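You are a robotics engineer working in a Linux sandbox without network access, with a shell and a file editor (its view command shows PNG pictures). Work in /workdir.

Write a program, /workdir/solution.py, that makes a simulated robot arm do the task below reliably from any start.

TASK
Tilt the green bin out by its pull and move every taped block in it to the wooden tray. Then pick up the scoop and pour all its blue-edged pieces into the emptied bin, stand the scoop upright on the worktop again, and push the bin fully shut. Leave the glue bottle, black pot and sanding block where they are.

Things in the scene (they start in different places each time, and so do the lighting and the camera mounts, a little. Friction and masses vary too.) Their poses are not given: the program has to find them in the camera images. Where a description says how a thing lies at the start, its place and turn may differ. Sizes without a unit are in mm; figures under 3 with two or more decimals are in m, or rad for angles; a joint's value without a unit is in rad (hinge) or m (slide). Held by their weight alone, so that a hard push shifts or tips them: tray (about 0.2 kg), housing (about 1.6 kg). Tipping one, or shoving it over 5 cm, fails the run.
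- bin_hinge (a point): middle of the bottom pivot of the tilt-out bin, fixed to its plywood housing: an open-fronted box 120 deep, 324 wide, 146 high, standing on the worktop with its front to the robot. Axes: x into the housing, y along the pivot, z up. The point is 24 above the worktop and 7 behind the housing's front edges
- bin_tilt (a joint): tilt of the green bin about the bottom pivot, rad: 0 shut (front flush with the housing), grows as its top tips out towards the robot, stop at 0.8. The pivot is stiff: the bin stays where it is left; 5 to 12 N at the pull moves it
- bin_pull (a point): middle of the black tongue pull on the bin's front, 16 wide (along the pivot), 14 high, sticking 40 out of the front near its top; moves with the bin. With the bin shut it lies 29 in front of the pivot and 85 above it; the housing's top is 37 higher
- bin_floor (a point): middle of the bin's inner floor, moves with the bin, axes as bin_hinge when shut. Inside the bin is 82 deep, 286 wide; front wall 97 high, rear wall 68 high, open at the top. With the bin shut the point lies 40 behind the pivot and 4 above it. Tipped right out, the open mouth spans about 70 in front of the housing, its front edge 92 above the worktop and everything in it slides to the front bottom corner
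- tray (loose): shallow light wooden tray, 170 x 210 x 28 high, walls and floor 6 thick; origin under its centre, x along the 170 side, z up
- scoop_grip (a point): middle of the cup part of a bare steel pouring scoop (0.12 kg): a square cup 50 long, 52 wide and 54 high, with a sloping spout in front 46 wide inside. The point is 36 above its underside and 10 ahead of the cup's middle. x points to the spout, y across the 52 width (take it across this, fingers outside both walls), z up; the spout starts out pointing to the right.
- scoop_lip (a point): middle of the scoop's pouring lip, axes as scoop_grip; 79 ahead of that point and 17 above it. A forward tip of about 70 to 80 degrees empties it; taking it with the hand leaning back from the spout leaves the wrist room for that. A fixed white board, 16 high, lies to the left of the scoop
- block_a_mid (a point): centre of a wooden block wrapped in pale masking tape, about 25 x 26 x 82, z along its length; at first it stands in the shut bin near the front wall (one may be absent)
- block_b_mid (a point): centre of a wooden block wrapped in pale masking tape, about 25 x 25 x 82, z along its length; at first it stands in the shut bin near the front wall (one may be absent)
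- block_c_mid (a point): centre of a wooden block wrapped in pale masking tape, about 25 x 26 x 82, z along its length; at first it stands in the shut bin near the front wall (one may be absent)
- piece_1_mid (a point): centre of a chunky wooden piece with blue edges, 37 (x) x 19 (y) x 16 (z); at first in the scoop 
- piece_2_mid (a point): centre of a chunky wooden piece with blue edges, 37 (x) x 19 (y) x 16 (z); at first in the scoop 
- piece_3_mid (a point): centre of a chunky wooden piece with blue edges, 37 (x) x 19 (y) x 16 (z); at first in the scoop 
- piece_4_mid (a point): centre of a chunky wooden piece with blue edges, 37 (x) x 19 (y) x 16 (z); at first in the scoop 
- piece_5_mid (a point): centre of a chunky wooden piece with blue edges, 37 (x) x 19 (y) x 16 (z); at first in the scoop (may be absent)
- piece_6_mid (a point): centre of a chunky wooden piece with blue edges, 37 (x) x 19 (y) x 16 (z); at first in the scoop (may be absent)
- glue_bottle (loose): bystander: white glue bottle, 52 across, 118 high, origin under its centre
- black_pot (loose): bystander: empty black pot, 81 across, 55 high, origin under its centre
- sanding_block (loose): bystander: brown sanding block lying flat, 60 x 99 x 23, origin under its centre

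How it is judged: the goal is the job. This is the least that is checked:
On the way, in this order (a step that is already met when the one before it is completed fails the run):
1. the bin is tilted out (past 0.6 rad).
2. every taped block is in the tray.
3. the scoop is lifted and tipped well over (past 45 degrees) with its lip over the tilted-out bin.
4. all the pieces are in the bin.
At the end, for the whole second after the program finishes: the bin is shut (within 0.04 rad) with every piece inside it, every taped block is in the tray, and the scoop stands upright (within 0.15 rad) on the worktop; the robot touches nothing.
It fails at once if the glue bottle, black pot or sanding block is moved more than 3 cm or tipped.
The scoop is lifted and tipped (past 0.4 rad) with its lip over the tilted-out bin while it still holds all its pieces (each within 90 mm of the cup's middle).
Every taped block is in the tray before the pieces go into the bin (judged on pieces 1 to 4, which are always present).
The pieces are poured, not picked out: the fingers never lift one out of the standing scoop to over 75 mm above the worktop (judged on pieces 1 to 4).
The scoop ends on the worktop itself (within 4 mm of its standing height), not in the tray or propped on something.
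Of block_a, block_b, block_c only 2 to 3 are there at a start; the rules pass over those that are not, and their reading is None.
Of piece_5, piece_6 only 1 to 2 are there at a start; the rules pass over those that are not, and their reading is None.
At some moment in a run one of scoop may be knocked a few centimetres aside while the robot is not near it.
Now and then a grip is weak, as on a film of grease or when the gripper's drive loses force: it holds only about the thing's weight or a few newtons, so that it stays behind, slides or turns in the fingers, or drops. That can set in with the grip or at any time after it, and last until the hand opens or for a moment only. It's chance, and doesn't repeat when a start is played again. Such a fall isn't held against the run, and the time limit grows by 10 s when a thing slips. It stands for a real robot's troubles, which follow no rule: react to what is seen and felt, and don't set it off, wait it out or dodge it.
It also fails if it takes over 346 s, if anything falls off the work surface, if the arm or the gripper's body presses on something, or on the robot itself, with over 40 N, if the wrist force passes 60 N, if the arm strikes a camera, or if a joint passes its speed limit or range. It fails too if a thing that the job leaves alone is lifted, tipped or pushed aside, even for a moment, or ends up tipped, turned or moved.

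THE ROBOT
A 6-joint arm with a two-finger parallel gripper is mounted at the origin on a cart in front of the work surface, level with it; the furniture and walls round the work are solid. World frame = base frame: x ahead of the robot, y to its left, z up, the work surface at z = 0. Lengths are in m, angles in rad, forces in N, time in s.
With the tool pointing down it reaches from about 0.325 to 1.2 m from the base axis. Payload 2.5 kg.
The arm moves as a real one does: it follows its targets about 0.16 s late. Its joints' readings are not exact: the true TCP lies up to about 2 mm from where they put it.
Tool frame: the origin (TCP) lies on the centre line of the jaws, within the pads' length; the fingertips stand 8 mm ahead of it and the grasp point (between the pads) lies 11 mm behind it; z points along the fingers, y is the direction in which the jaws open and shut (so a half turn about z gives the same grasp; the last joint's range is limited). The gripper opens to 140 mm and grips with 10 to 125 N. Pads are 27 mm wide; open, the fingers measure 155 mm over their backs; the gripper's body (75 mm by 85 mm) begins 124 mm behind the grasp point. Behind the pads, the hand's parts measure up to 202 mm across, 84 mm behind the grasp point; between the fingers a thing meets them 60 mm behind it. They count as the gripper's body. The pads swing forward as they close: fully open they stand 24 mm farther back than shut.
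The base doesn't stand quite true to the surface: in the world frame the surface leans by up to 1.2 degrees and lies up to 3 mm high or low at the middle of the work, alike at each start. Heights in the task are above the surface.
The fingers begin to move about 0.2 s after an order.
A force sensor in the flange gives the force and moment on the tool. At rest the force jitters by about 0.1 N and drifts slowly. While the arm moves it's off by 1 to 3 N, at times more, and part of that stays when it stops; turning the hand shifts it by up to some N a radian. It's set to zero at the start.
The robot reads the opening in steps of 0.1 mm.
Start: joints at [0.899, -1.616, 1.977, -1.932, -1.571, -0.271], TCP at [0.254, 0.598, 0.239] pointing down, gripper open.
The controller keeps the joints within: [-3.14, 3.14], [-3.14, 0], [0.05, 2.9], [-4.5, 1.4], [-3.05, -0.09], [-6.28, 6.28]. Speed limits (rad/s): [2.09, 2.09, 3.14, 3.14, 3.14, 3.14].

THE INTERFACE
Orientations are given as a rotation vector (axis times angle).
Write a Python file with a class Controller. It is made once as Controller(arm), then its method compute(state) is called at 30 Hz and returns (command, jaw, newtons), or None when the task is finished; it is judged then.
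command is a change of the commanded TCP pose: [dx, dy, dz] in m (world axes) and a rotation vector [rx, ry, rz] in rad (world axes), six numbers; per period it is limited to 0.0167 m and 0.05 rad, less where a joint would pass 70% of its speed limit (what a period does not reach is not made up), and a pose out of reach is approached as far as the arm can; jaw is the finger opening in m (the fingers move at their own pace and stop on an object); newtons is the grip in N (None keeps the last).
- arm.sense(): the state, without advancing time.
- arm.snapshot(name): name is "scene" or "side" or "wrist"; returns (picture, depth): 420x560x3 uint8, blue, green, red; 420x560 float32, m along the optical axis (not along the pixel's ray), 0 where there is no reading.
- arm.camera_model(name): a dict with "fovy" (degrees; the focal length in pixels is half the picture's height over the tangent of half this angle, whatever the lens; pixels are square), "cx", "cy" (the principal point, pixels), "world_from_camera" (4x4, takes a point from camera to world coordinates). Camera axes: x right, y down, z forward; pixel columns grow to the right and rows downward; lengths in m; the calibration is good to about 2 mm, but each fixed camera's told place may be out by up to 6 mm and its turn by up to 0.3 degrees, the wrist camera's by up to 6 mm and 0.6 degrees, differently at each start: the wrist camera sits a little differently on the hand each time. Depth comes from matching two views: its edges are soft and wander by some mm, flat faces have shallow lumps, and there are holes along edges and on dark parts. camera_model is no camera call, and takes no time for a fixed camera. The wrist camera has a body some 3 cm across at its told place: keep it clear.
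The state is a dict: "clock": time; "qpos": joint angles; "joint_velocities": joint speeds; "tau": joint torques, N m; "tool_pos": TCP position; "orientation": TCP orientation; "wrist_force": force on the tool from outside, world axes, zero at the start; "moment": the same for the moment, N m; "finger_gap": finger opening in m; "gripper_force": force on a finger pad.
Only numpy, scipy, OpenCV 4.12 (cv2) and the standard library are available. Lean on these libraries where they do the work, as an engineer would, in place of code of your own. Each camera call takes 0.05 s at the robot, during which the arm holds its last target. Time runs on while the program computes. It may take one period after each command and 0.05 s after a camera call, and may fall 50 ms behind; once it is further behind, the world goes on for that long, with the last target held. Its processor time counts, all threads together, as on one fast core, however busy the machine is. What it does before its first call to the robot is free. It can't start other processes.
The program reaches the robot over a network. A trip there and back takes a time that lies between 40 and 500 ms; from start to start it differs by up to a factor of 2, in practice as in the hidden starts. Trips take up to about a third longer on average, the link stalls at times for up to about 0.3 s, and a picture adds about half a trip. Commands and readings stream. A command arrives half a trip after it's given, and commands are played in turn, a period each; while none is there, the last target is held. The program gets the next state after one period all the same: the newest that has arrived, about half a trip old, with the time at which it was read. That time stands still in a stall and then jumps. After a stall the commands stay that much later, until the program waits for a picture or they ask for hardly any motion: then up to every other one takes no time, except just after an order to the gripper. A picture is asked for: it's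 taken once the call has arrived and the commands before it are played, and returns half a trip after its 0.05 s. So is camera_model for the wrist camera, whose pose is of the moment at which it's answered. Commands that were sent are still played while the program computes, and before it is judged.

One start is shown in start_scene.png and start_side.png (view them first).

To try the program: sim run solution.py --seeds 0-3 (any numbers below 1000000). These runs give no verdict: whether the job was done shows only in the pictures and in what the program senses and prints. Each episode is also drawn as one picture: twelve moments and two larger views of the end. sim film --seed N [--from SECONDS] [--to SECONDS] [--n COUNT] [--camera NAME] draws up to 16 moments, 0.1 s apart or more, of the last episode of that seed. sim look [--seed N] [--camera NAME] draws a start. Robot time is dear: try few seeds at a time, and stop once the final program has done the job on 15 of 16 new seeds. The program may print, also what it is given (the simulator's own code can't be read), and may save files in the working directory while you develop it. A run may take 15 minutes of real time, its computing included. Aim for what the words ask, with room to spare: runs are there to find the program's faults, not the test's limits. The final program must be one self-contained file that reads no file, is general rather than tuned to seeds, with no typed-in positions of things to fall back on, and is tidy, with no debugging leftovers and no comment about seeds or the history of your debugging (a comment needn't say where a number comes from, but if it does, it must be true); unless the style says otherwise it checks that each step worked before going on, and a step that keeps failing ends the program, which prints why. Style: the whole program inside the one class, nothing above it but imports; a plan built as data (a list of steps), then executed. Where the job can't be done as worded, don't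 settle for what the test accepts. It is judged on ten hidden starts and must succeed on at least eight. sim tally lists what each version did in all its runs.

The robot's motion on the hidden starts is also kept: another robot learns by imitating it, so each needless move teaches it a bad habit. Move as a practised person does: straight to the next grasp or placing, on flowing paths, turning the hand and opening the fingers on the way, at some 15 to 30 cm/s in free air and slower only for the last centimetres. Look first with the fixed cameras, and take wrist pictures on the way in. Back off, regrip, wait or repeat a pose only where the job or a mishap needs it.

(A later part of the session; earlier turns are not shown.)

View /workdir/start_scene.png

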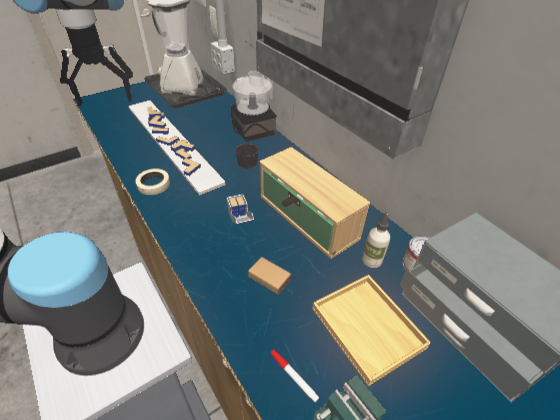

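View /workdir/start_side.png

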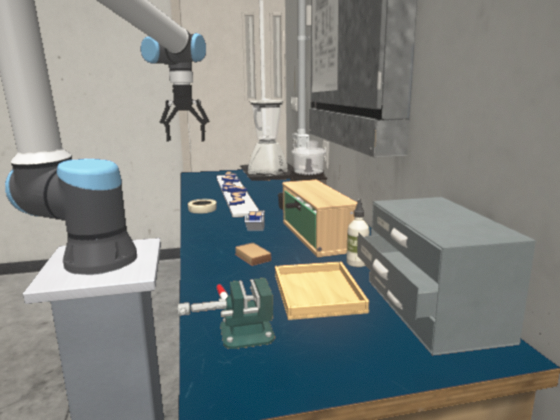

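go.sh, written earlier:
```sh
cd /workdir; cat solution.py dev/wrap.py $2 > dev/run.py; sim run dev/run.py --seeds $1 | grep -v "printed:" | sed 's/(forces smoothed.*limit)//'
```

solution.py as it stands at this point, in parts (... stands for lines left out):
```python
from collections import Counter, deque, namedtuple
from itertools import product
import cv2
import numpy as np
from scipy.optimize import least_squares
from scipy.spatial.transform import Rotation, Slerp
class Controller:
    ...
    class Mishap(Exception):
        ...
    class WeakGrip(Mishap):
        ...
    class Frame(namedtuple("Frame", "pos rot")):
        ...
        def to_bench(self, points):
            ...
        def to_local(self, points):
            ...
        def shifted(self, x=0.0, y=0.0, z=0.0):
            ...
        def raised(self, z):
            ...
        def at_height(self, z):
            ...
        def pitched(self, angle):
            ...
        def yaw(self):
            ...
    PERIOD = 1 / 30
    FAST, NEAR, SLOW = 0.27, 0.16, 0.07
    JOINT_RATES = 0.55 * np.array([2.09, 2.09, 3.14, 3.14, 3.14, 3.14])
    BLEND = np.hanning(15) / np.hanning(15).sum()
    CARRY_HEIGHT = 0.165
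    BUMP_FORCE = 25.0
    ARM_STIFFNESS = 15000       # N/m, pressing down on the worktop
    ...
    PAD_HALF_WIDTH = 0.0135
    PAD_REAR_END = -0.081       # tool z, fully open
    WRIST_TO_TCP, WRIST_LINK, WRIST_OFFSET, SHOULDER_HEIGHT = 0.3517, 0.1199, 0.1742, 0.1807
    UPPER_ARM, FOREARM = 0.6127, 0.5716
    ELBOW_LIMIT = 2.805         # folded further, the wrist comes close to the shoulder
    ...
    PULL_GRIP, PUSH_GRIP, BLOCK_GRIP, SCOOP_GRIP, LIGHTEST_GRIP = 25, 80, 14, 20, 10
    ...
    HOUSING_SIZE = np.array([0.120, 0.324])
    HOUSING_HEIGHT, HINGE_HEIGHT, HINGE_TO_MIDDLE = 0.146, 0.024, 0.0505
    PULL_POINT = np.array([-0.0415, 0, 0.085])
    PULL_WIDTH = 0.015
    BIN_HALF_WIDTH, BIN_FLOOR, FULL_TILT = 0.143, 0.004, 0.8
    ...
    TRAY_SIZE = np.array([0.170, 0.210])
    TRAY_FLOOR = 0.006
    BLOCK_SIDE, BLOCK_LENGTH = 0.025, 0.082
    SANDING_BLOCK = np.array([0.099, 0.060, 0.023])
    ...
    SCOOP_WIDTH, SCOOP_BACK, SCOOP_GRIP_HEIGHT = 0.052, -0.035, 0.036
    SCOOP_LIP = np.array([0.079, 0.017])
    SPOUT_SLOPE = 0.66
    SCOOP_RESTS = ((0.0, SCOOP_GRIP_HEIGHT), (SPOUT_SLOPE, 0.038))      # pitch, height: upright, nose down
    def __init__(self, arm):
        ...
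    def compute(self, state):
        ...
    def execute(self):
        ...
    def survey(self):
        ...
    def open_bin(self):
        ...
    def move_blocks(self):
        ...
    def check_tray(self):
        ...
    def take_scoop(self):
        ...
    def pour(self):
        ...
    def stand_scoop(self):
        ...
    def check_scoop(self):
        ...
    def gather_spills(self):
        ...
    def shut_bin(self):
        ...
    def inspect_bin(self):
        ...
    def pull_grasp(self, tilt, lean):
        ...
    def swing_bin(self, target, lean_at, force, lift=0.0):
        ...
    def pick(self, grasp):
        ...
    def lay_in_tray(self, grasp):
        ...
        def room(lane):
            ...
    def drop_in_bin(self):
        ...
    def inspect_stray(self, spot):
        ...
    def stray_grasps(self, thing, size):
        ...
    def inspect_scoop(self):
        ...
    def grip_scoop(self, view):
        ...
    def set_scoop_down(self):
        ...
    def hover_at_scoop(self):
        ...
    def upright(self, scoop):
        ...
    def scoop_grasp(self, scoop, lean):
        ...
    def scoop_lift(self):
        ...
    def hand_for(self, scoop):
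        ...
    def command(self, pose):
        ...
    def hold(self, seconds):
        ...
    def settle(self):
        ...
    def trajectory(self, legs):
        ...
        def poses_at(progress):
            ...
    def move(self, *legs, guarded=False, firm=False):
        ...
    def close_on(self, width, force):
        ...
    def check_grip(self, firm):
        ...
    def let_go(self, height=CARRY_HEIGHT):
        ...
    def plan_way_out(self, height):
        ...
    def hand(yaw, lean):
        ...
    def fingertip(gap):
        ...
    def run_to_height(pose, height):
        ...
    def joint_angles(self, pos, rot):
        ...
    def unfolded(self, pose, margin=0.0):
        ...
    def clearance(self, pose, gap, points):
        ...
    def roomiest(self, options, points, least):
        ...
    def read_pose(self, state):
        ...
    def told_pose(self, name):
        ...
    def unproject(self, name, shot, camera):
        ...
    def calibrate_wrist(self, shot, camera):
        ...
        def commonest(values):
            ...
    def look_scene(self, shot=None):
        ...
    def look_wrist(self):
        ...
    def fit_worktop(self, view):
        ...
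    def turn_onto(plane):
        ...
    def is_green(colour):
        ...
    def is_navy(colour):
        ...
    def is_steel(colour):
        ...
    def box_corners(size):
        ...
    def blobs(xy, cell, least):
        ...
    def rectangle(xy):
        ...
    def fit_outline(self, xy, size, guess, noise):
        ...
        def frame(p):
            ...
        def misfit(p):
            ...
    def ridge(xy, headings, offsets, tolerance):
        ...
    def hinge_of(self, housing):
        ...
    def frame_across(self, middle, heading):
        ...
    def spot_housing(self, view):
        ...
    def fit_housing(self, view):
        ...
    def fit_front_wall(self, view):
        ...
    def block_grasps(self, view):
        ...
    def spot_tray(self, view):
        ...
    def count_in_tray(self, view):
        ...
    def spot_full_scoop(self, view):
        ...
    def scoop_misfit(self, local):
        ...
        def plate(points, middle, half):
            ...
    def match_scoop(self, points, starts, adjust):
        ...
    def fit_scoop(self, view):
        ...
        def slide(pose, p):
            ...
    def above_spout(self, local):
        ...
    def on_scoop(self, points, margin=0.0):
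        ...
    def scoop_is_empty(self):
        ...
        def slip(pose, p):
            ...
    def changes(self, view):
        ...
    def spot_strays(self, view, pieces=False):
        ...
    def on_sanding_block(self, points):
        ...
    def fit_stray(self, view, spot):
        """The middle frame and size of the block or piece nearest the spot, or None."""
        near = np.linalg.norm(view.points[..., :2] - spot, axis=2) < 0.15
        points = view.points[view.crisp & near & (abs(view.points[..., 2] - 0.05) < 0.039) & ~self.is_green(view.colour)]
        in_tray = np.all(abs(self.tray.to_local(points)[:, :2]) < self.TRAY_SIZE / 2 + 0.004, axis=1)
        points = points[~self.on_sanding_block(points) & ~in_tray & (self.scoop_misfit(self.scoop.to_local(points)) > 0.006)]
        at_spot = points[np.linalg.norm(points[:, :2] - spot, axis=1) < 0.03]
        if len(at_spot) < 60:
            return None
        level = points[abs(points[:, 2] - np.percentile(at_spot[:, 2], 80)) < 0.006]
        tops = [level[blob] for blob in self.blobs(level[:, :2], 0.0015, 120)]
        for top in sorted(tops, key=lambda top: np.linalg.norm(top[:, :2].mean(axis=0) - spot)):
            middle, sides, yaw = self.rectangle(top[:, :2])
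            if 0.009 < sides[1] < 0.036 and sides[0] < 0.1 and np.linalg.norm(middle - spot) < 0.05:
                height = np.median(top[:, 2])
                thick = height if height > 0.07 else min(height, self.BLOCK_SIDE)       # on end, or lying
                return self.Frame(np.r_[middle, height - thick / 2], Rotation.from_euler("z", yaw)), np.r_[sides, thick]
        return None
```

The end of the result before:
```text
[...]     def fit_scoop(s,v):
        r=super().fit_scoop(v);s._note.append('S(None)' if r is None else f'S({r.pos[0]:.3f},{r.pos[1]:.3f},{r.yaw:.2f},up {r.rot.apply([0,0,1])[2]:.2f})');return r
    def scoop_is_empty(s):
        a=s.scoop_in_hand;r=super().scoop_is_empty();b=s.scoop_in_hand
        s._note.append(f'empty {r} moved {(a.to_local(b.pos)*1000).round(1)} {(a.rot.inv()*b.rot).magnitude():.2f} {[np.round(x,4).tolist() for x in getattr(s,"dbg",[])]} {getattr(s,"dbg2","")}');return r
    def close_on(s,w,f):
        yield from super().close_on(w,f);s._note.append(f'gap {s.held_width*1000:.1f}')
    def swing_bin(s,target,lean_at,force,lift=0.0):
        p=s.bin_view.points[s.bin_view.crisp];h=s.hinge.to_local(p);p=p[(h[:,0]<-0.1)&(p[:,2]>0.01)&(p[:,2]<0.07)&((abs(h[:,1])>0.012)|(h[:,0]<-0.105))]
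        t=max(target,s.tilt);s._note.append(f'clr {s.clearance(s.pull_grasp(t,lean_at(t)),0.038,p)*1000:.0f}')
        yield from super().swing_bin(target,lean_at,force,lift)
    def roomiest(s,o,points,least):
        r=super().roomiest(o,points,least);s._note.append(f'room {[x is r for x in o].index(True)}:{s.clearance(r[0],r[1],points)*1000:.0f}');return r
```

```bash
cd /workdir && python3 - <<'E'
s=open('solution.py').read()
s=s.replace('''        points = view.points[view.crisp & near & (abs(view.points[..., 2] - 0.05) < 0.039) & ~self.is_green(view.colour)]
''','''        low = abs(view.points[..., 2] - 0.05) < 0.039
        points = view.points[view.crisp & near & low & ~self.is_green(view.colour)]
''')
s=s.replace('''        points = points[~self.on_sanding_block(points) & ~in_tray & (self.scoop_misfit(self.scoop.to_local(points)) > 0.006)]
''','''        off_scoop = self.scoop_misfit(self.scoop.to_local(points)) > 0.006
        points = points[off_scoop & ~in_tray & ~self.on_sanding_block(points)]
''')
open('solution.py','w').write(s)
E
awk 'length>120{print NR}' solution.py; bash dev/go.sh 12-15 | sed 's/dT\[[^]]*\] //g'
```

```text
seed 12: ran (55.37 s, 0.19 s of it while the program computed)
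  peaks : {'wrist_N': 19.49, 'joint_speed': 0.56}
    Done.
    id 11282 [survey 0.0] [tilt the bin out 0.0] H(0.6121,0.0746,-0.083) tilt -0.000/-5.9 clr 29 gap 14.6 H(0.6125,0.0742,-0.081) tilt 0.792/-0.3 [move the blocks 9.9] blocks [28, 24, 25] gap 25.6 gap 24.8 gap 24.6 [check the tray 29.5] tray 3 0.00 [take the scoop 32.9] S(0.507,0.240,-1.46,up 1.00) room 0:23 gap 51.5 [pour 36.0] empty True moved [1.4 0.  0.4] 0.00 []  [stand the scoop 39.8] [check the scoop 43.1] S(0.507,0.241,-1.45,up 1.00) [gather spills 44.4] H(0.6126,0.0748,-0.082) tilt 0.800/0.2 [shut the bin 47.0] clr 41 gap 14.6 H(0.6162,0.0743,-0.084) tilt -0.004/-6.4
    peaks {'tilt the bin out': 21, 'move the blocks': 10, 'check the tray': 5, 'take the scoop': 5, 'pour': 6, 'stand the scoop': 6, 'check the scoop': 5, 'gather spills': 6, 'shut the bin': 9}
seed 13: ran (55.37 s, 0.53 s of it while the program computed)
  peaks : {'wrist_N': 31.74, 'joint_speed': 0.57}
    28.0 s, take the scoop: the fingers closed to 62 mm, not 52 mm
    32.2 s, take the scoop: the fingers closed to 70 mm, not 52 mm
    Done.
    id 10264 [survey 0.0] [tilt the bin out 0.0] H(0.5630,0.0988,0.061) tilt -0.000/-5.1 clr 10 gap 14.6 H(0.5631,0.0987,0.065) tilt 0.784/0.1 [move the blocks 9.4] blocks [27, 26] gap 25.4 gap 24.6 [check the tray 21.5] tray 2 0.00 [take the scoop 25.2] S(0.435,0.170,-1.73,up 1.00) room 9:-2 [take the scoop 28.0] S(0.436,0.170,-1.74,up 1.00) room 4:-1 [take the scoop 32.2] S(0.435,0.170,-1.71,up 1.00) room 4:-0 gap 51.4 [pour 36.4] empty True moved [ 2.   0.  -0.6] 0.01 []  [stand the scoop 39.9] [check the scoop 43.1] S(0.434,0.171,-1.73,up 1.00) [gather spills 44.4] H(0.5737,0.0956,0.048) tilt 0.788/-0.5 [shut the bin 47.2] clr 20 gap 14.5 H(0.5750,0.0950,0.048) tilt -0.000/-5.1
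    peaks {'tilt the bin out': 21, 'move the blocks': 10, 'check the tray': 12, 'take the scoop': 34, 'pour': 15, 'stand the scoop': 14, 'check the scoop': 11, 'gather spills': 12, 'shut the bin': 14}
seed 14: ran (59.34 s, 0.14 s of it while the program computed)
  peaks : {'wrist_N': 21.71, 'joint_speed': 0.57}
    25.9 s, move the blocks: the thing slipped out of the fingers
    Done.
    id 10273 [survey 0.0] [tilt the bin out 0.0] H(0.5740,-0.0037,0.084) tilt -0.004/-7.0 clr 36 gap 14.6 H(0.5744,-0.0042,0.085) tilt 0.804/-0.4 [move the blocks 10.2] blocks [28, 27, 26] gap 25.6 gap 24.6 gap 24.8 [move the blocks 25.9] H(0.5739,-0.0037,0.086) tilt 0.800/-0.4 blocks [27] tray 2 0.00 gap 24.8 [check the tray 32.7] tray 3 0.00 [take the scoop 36.3] S(0.451,0.200,-1.88,up 1.00) room 0:35 gap 51.5 [pour 39.4] empty True moved [ 1.   0.  -1.1] 0.01 []  [stand the scoop 43.3] [check the scoop 46.5] S(0.451,0.202,-1.86,up 1.00) [gather spills 47.8] H(0.5747,-0.0037,0.086) tilt 0.796/-1.1 [shut the bin 50.9] clr 41 gap 14.6 H(0.5758,-0.0036,0.087) tilt 0.012/-5.7
    peaks {'tilt the bin out': 23, 'move the blocks': 11, 'check the tray': 3, 'take the scoop': 2, 'pour': 4, 'stand the scoop': 3, 'check the scoop': 2, 'gather spills': 3, 'shut the bin': 16}
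seed 15: ran (53.14 s, 0.15 s of it while the program computed)
  peaks : {'wrist_N': 17.77, 'joint_speed': 0.58}
    Done.
    id 7828 [survey 0.0] [tilt the bin out 0.0] H(0.6110,0.0495,0.036) tilt -0.008/-7.0 clr 81 gap 14.6 H(0.6113,0.0495,0.037) tilt 0.804/-0.4 [move the blocks 9.1] blocks [25, 24, 27] gap 24.9 gap 24.6 gap 25.0 [check the tray 27.4] tray 3 0.00 [take the scoop 31.1] S(0.331,0.232,-1.88,up 1.00) room 0:71 gap 51.5 [pour 33.8] empty True moved [ 1.7 -0.   0.7] 0.01 []  [stand the scoop 38.3] [check the scoop 41.4] S(0.331,0.233,-1.88,up 1.00) [gather spills 42.6] H(0.6109,0.0494,0.036) tilt 0.800/-0.3 [shut the bin 45.4] clr 77 gap 14.6 H(0.6146,0.0496,0.038) tilt -0.012/-7.0
    peaks {'tilt the bin out': 19, 'move the blocks': 15, 'check the tray': 7, 'take the scoop': 8, 'pour': 12, 'stand the scoop': 8, 'check the scoop': 8, 'gather spills': 7, 'shut the bin': 12}
seed 12 drawn, picture: /workdir/pics/film_61_12.png
seed 13 drawn, picture: /workdir/pics/film_61_13.png
seed 14 drawn, picture: /workdir/pics/film_61_14.png
seed 15 drawn, picture: /workdir/pics/film_61_15.png
4 run
```

View /workdir/pics/film_61_13.png

```bash
cd /workdir && sim film --seed 13 --from 25 --to 37 --n 12 --camera side; cat dev/sh.py dev/off.py
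```

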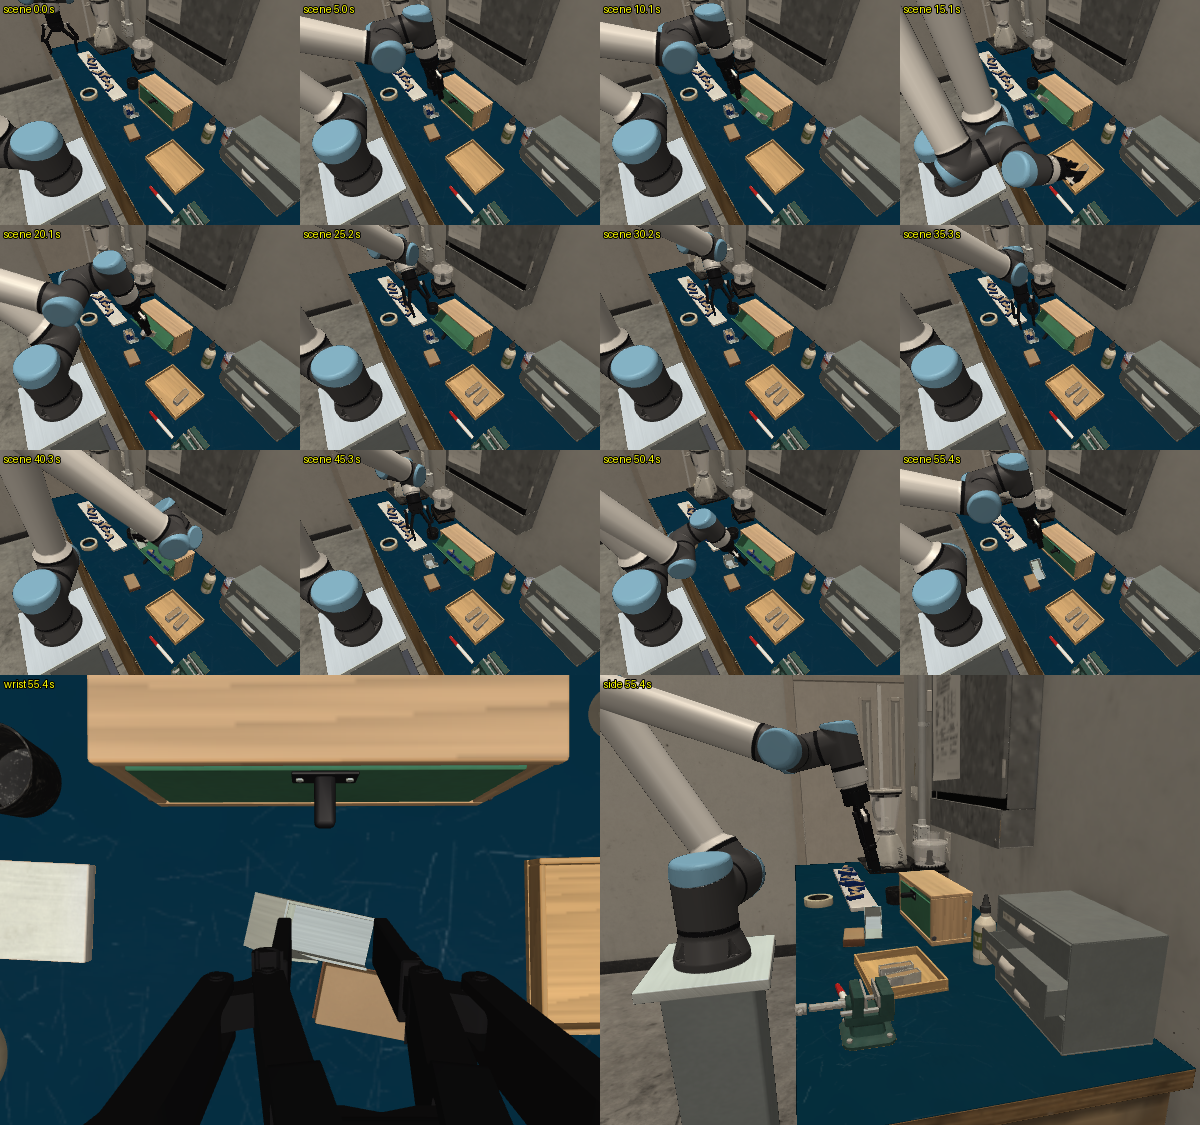

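```text
picture: /workdir/pics/part_5_13.png
from off import *
d=pickle.load(open(f'data/r{sys.argv[1]}.pkl','rb'));S=d['shots']
idx=[int(a) for a in sys.argv[2:]] or list(range(3,min(len(S),15)))
T=[]
for i in idx:
    im=S[i]['shot'][0].copy();cv2.putText(im,f"{i} {S[i]['clock']:.1f}",(5,20),0,0.6,(0,0,255),2);T.append(im)
while len(T)%3:T.append(T[0]*0)
cv2.imwrite('pics/a.png',np.vstack([np.hstack(T[i:i+3]) for i in range(0,len(T),3)]))
import sys;sys.path.insert(0,'.')
import pickle,glob,time,numpy as np,cv2
from solution import Controller as C
from scipy.spatial.transform import Rotation
class Arm:
    def __init__(s,d):s.d=d
    def camera_model(s,n):return s.d[n][1]
    def snapshot(s,n):return s.d[n][0]
def restore(sh,first=None):
    class A:
        def snapshot(s,n):return sh['shot']
    c=C(A())
    for k,v in sh['mem'].items(): setattr(c,k,C.Frame(v[1],Rotation.from_quat(v[2])) if isinstance(v,tuple) and v[0]=='F' else v)
    if first: c.first_view=c.look_scene(first['shot'])
    return c
if __name__=='__main__':
  for f in sorted(glob.glob('data/start*')):
    d=pickle.load(open(f,'rb'));c=C(Arm(d));c.state=d['state'];t=time.time()
    try:c.survey()
    except C.Mishap as e:print(e);continue
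    print(round(time.time()-t,2),c.world.rot.as_rotvec().round(4),[(x.pos[:2].round(3),round(x.yaw,2)) for x in(c.hinge,c.tray,c.scoop)],c.count_in_tray(c.first_view))
```

View /workdir/pics/part_5_13.png

```bash
cd /workdir && sim film --seed 13 --from 46 --to 55 --n 16 --camera side; python3 dev/sh.py 10264 5 6 7 8 9 10 11 12 13 14
```

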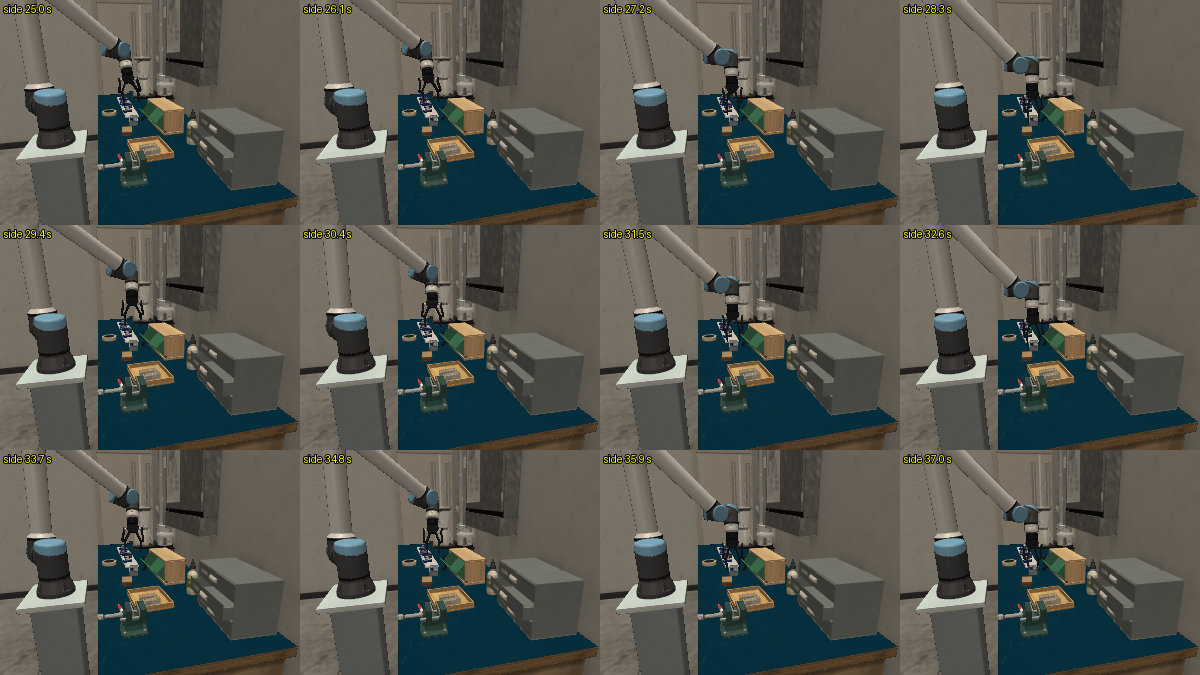

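```text
picture: /workdir/pics/part_6_13.png
Traceback (most recent call last):
  File "/workdir/dev/sh.py", line 6, in <module>
    im=S[i]['shot'][0].copy();cv2.putText(im,f"{i} {S[i]['clock']:.1f}",(5,20),0,0.6,(0,0,255),2);T.append(im)
       ~^^^
IndexError: list index out of range
```

View /workdir/pics/part_6_13.png

```bash
cd /workdir && python3 dev/sh.py 10264; sim film --seed 13 --from 47 --to 55 --n 16 --camera wrist
```

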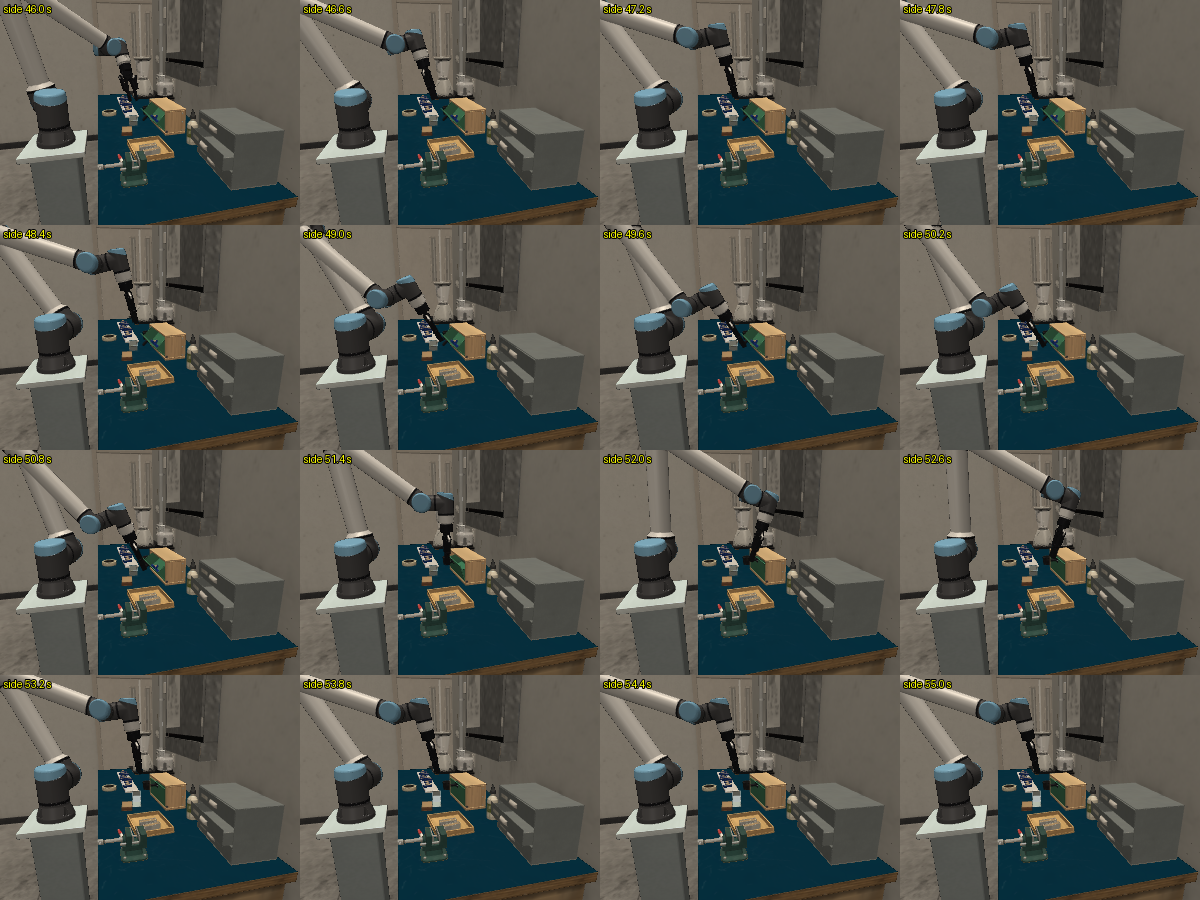

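```text
picture: /workdir/pics/part_7_13.png
```

View /workdir/pics/part_7_13.png

View /workdir/pics/a.png

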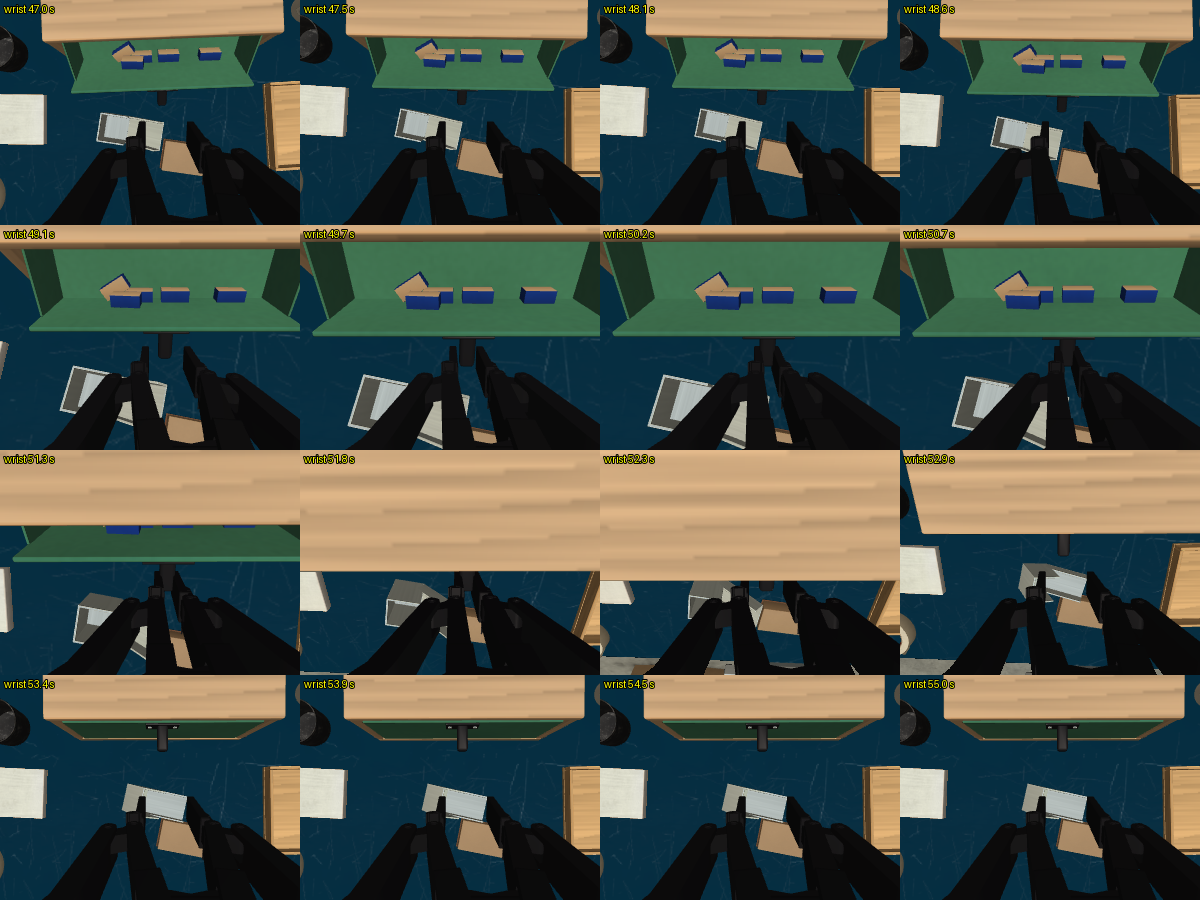

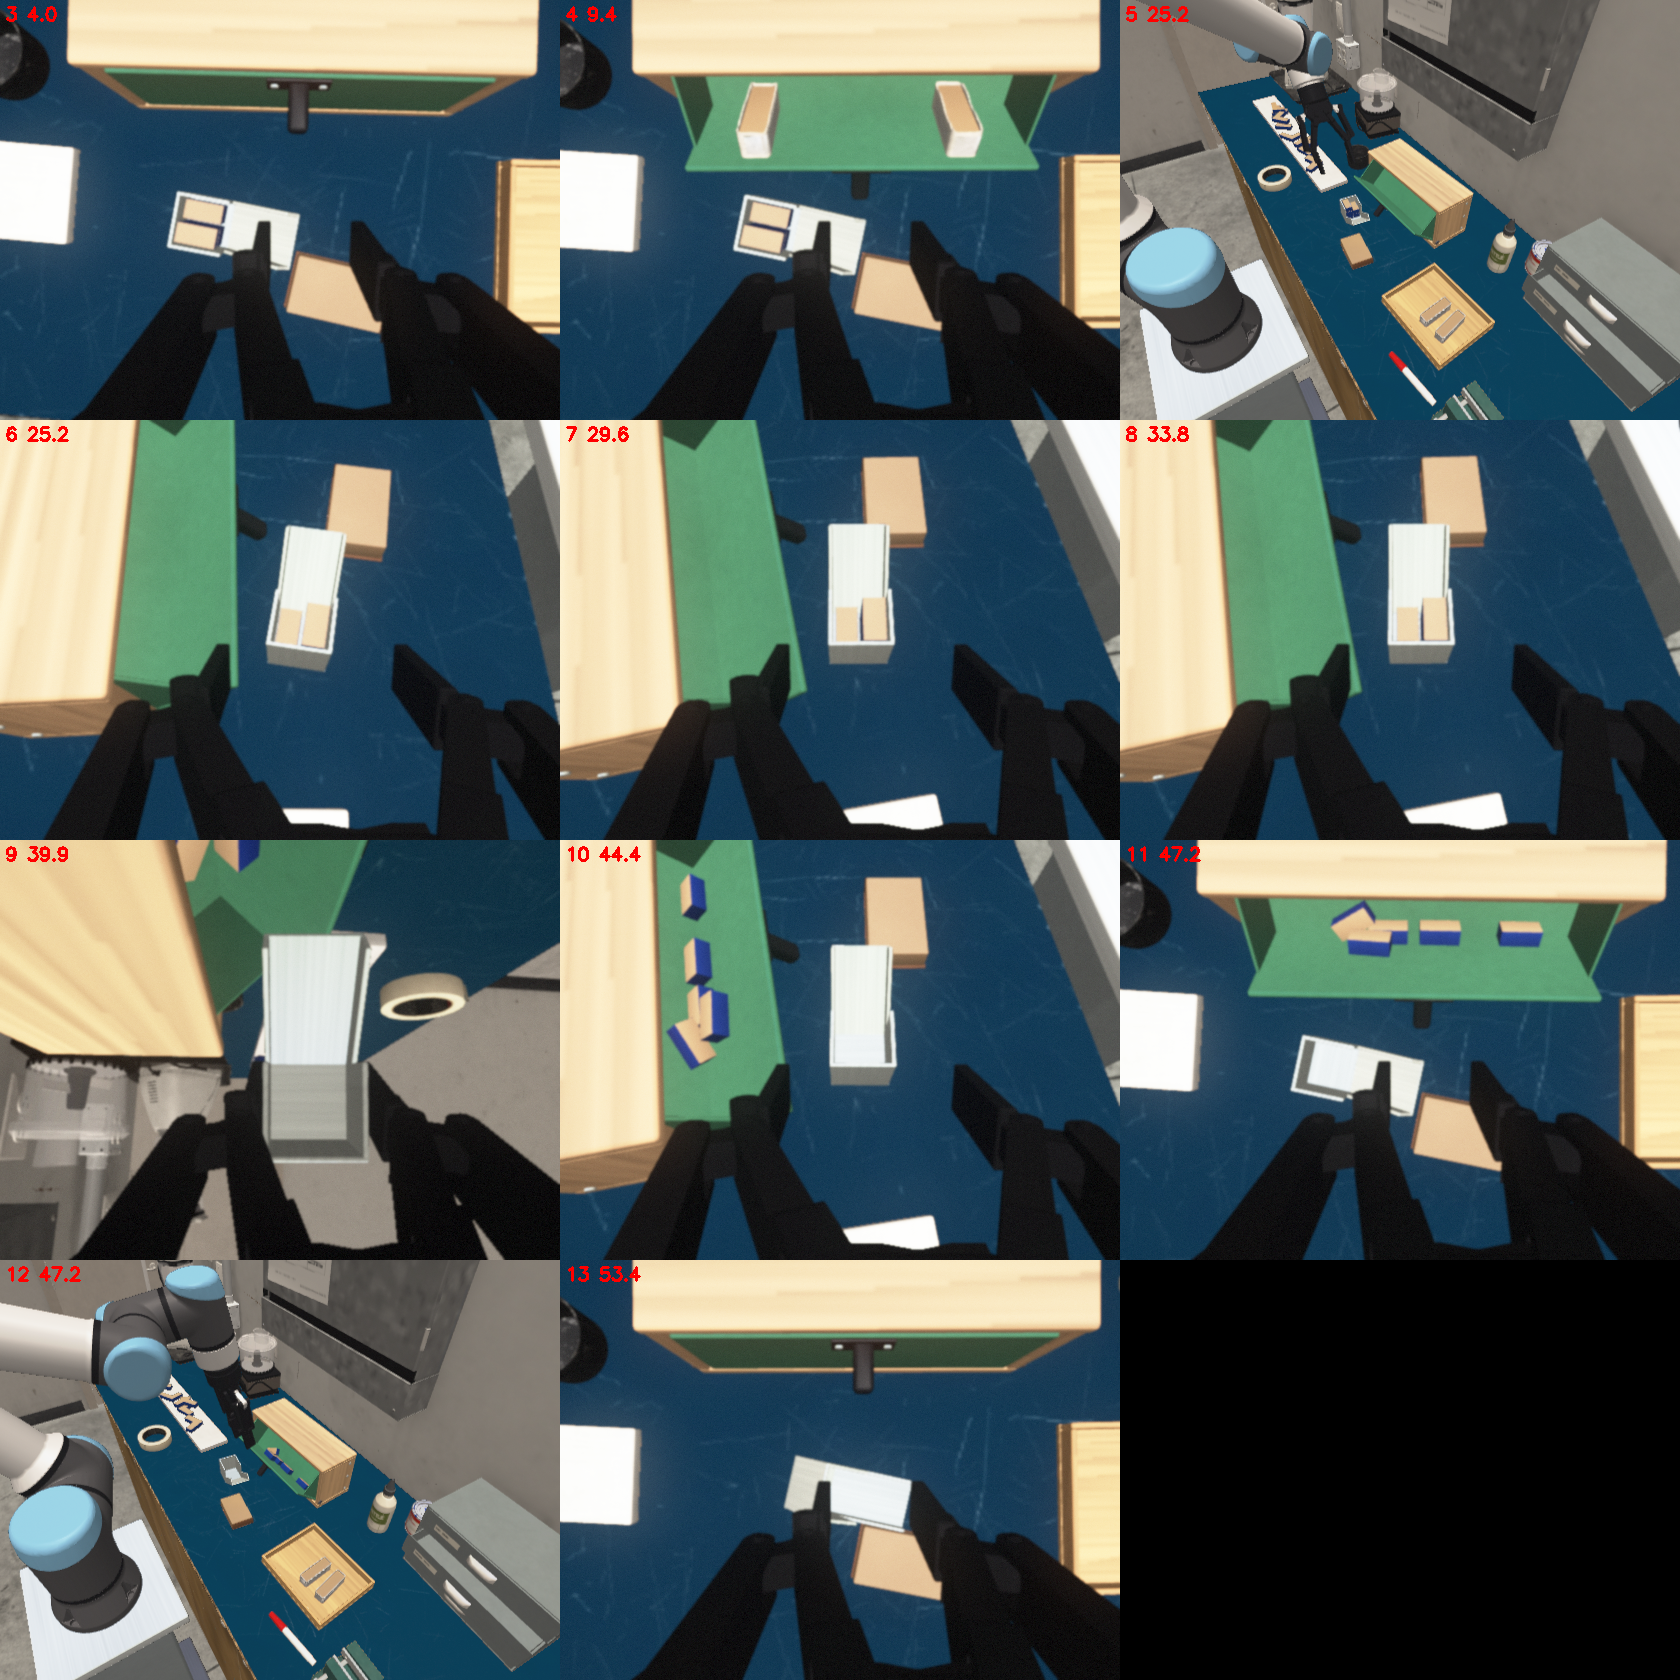

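```bash
cd /workdir && cat > dev/t13.py <<'E'
from off import *
d=pickle.load(open('data/r10264.pkl','rb'));S=d['shots'];L=d['log']
for st,tool,jaw,step,hw in L:
    if 26.6<st['clock']<28.6: print(round(st['clock'],2),st['tool_pos'].round(4),st['wrist_force'].round(0),round(st['finger_gap'],4),round(st['gripper_force'],1),jaw)
sh=S[6];c=restore(sh);c.arm.sense=lambda:sh['state']
v=c.look_wrist();c.scoop=c.fit_scoop(v);p=v.points[v.crisp];p=p[~c.on_scoop(p)]
for lean in(0.8,0.7,0.6,0.5,0.4,0.3,0.15,0):
    g=c.scoop_grasp(c.scoop,lean);l=g.to_local(p);m=(abs(l[:,0])<0.02)&(p[:,2]>0.05)&(abs(l[:,1])<0.08)
    q=l[m];k=np.argsort(abs(q[:,1]))[:20]
    print(lean,q[k].mean(0).round(3),q[k][:,2].min().round(3),[round(1000*c.clearance(g.shifted(z=-r),0.066,p)) for r in(0,0.006,0.012,0.018)])
E
python3 dev/t13.py; ls -t data | head -40
```

```text
26.62 [0.4377 0.2337 0.1343] [ 9.  6. -1.] 0.0624 0.0 0.062
26.65 [0.4377 0.2318 0.1321] [ 9.  5. -1.] 0.062 0.0 0.062
26.68 [0.4377 0.2296 0.1294] [ 9.  5. -2.] 0.062 0.0 0.062
26.72 [0.4377 0.227  0.1264] [ 9.  4. -1.] 0.062 0.0 0.062
26.75 [0.4377 0.2241 0.1231] [ 9.  3. -1.] 0.062 0.0 0.062
26.78 [0.4376 0.221  0.1195] [ 9.  3. -1.] 0.062 0.0 0.062
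26.82 [0.4375 0.2177 0.1157] [10.  4. -1.] 0.062 0.0 0.062
26.85 [0.4375 0.2144 0.1119] [ 9.  4. -1.] 0.062 0.0 0.062
26.88 [0.4374 0.211  0.108 ] [10.  4. -1.] 0.062 0.0 0.062
26.92 [0.4374 0.2076 0.104 ] [10.  3. -0.] 0.062 0.0 0.062
26.95 [0.4373 0.2041 0.1   ] [ 9.  3. -0.] 0.062 0.0 0.062
26.98 [0.4373 0.2007 0.096 ] [10.  3. -0.] 0.062 0.0 0.062
27.01 [0.4372 0.1982 0.093 ] [10.  2. -0.] 0.062 0.0 0.062
27.05 [0.4372 0.1941 0.0881] [9. 2. 0.] 0.062 0.0 0.062
27.08 [0.4371 0.191  0.0843] [10.  2.  0.] 0.062 0.0 0.062
27.12 [0.4371 0.1881 0.0807] [10.  2. -0.] 0.062 0.0 0.062
27.15 [0.437  0.1855 0.0772] [ 9.  1. -0.] 0.062 0.0 0.062
27.18 [0.437  0.1832 0.074 ] [10.  2.  0.] 0.062 0.0 0.062
27.21 [0.4369 0.1817 0.0717] [10.  1. -0.] 0.062 0.0 0.062
27.25 [0.4369 0.1796 0.0681] [10.  1.  0.] 0.062 0.0 0.062
27.28 [0.4368 0.1782 0.0654] [10.  1. -0.] 0.062 0.0 0.062
27.32 [0.4366 0.1771 0.0628] [10.  2. -0.] 0.062 0.0 0.062
27.35 [0.4366 0.1762 0.0604] [10.  1.  0.] 0.062 0.0 0.062
27.38 [0.4365 0.1753 0.058 ] [10.  2. -0.] 0.062 0.0 0.062
27.42 [0.4364 0.1746 0.0557] [10.  1.  1.] 0.062 0.0 0.062
27.45 [0.4363 0.1738 0.0534] [9. 1. 0.] 0.062 0.0 0.062
27.48 [0.4362 0.1733 0.0517] [10.  2.  0.] 0.062 0.0 0.062
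27.52 [0.436  0.1725 0.0488] [10.  1. -0.] 0.062 0.0 0.062
27.55 [0.4359 0.1718 0.0466] [10.  1.  0.] 0.062 0.0 0.062
27.58 [0.4358 0.1712 0.0443] [10.  1. -0.] 0.062 0.0 0.062
27.62 [0.4356 0.1705 0.0421] [10.  1. -0.] 0.062 0.0 0.062
27.65 [0.4355 0.1699 0.0399] [10.  1. -0.] 0.062 0.0 0.0
27.68 [0.4354 0.1695 0.0383] [10.  1. -1.] 0.062 0.0 0.0
27.72 [0.4353 0.1687 0.0358] [10.  2. -0.] 0.062 0.0 0.0
27.75 [0.4351 0.1682 0.0339] [10.  2. -1.] 0.062 0.0 0.0
27.78 [0.435  0.1677 0.0323] [10.  2. -0.] 0.062 0.3 0.0
27.82 [0.4351 0.1674 0.031 ] [ 6.  6. 10.] 0.062 5.6 0.0
27.85 [0.4351 0.1672 0.03  ] [ 0.  8. 21.] 0.062 11.6 0.062
27.88 [0.4353 0.1671 0.0294] [-3.  9. 28.] 0.062 15.0 0.062
27.92 [0.4356 0.1669 0.029 ] [-3.  8. 27.] 0.062 14.9 0.062
27.95 [0.4357 0.1668 0.0287] [-3.  7. 28.] 0.062 15.0 0.062
27.98 [0.4357 0.1667 0.0284] [-3.  7. 28.] 0.062 14.9 0.062
28.02 [0.4357 0.1667 0.0283] [-3.  7. 28.] 0.062 14.9 0.062
28.04 [0.4357 0.1666 0.0282] [-3.  8. 28.] 0.062 14.9 0.062
28.08 [0.4358 0.1666 0.0281] [ 8.  5. 24.] 0.0611 11.4 0.062
28.12 [0.4361 0.1665 0.0281] [11.  1.  6.] 0.0541 2.5 0.062
28.15 [0.4359 0.1664 0.0279] [ 7.  4. 21.] 0.0514 24.3 0.062
28.18 [0.4362 0.1664 0.028 ] [12.  2.  9.] 0.0514 23.7 0.062
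28.22 [0.4361 0.1664 0.0279] [10.  3. 15.] 0.0514 24.4 0.062
28.25 [0.4362 0.1664 0.028 ] [10.  3. 15.] 0.0514 24.5 0.062
28.28 [0.4362 0.1664 0.0279] [ 6.  3. 11.] 0.0522 7.3 0.062
28.32 [0.4356 0.1664 0.0277] [-9. 10. 31.] 0.0591 18.1 0.062
28.35 [0.4359 0.1665 0.0279] [-3.  6. 31.] 0.0616 16.0 0.062
28.38 [0.436  0.1665 0.028 ] [-4.  6. 29.] 0.0619 15.6 0.062
28.42 [0.4359 0.1665 0.0281] [-3.  6. 26.] 0.0619 14.6 0.062
28.45 [0.4358 0.1666 0.0282] [-1.  5. 23.] 0.0619 12.7 0.062
28.48 [0.4358 0.1666 0.0285] [ 3.  4. 18.] 0.062 9.5 0.062
28.52 [0.4358 0.1668 0.0291] [7. 2. 9.] 0.062 4.7 0.062
28.55 [0.4355 0.167  0.0299] [10.  1.  1.] 0.062 0.8 0.062
28.58 [0.4351 0.1674 0.0312] [ 9.  1. -2.] 0.062 0.0 0.062
0.8 [-0.013 -0.038 -0.102] -0.104 [-9, -9, -9, -9]
0.7 [-0.018 -0.039 -0.098] -0.101 [-8, -8, -7, -7]
0.6 [-0.017 -0.041 -0.088] -0.093 [-9, -7, -5, -5]
0.5 [-0.016 -0.044 -0.082] -0.084 [-7, -3, -3, -3]
0.4 [-0.016 -0.045 -0.077] -0.08 [-4, -2, -2, -2]
0.3 [-0.017 -0.046 -0.073] -0.075 [-2, -1, -1, 0]
0.15 [-0.017 -0.049 -0.069] -0.071 [1, 1, 1, 4]
0 [-0.017 -0.052 -0.065] -0.067 [3, 3, 3, 8]
r10273.pkl
r11282.pkl
r7828.pkl
r10264.pkl
r8397.pkl
r10810.pkl
r11332.pkl
r9251.pkl
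r10208.pkl
r8453.pkl
r9430.pkl
r8204.pkl
r8393.pkl
r10216.pkl
r11485.pkl
r9714.pkl
push10810.pkl
push8393.pkl
push10216.pkl
push11485.pkl
rig10810.pkl
rig10216.pkl
rig8393.pkl
rig11485.pkl
open11332.pkl
open9251.pkl
open10208.pkl
open9714.pkl
hov10208.pkl
hov9714.pkl
hov11332.pkl
hov9251.pkl
start7.pkl
start6.pkl
start5.pkl
start4.pkl
start3.pkl
start2.pkl
start1.pkl
start0.pkl
```

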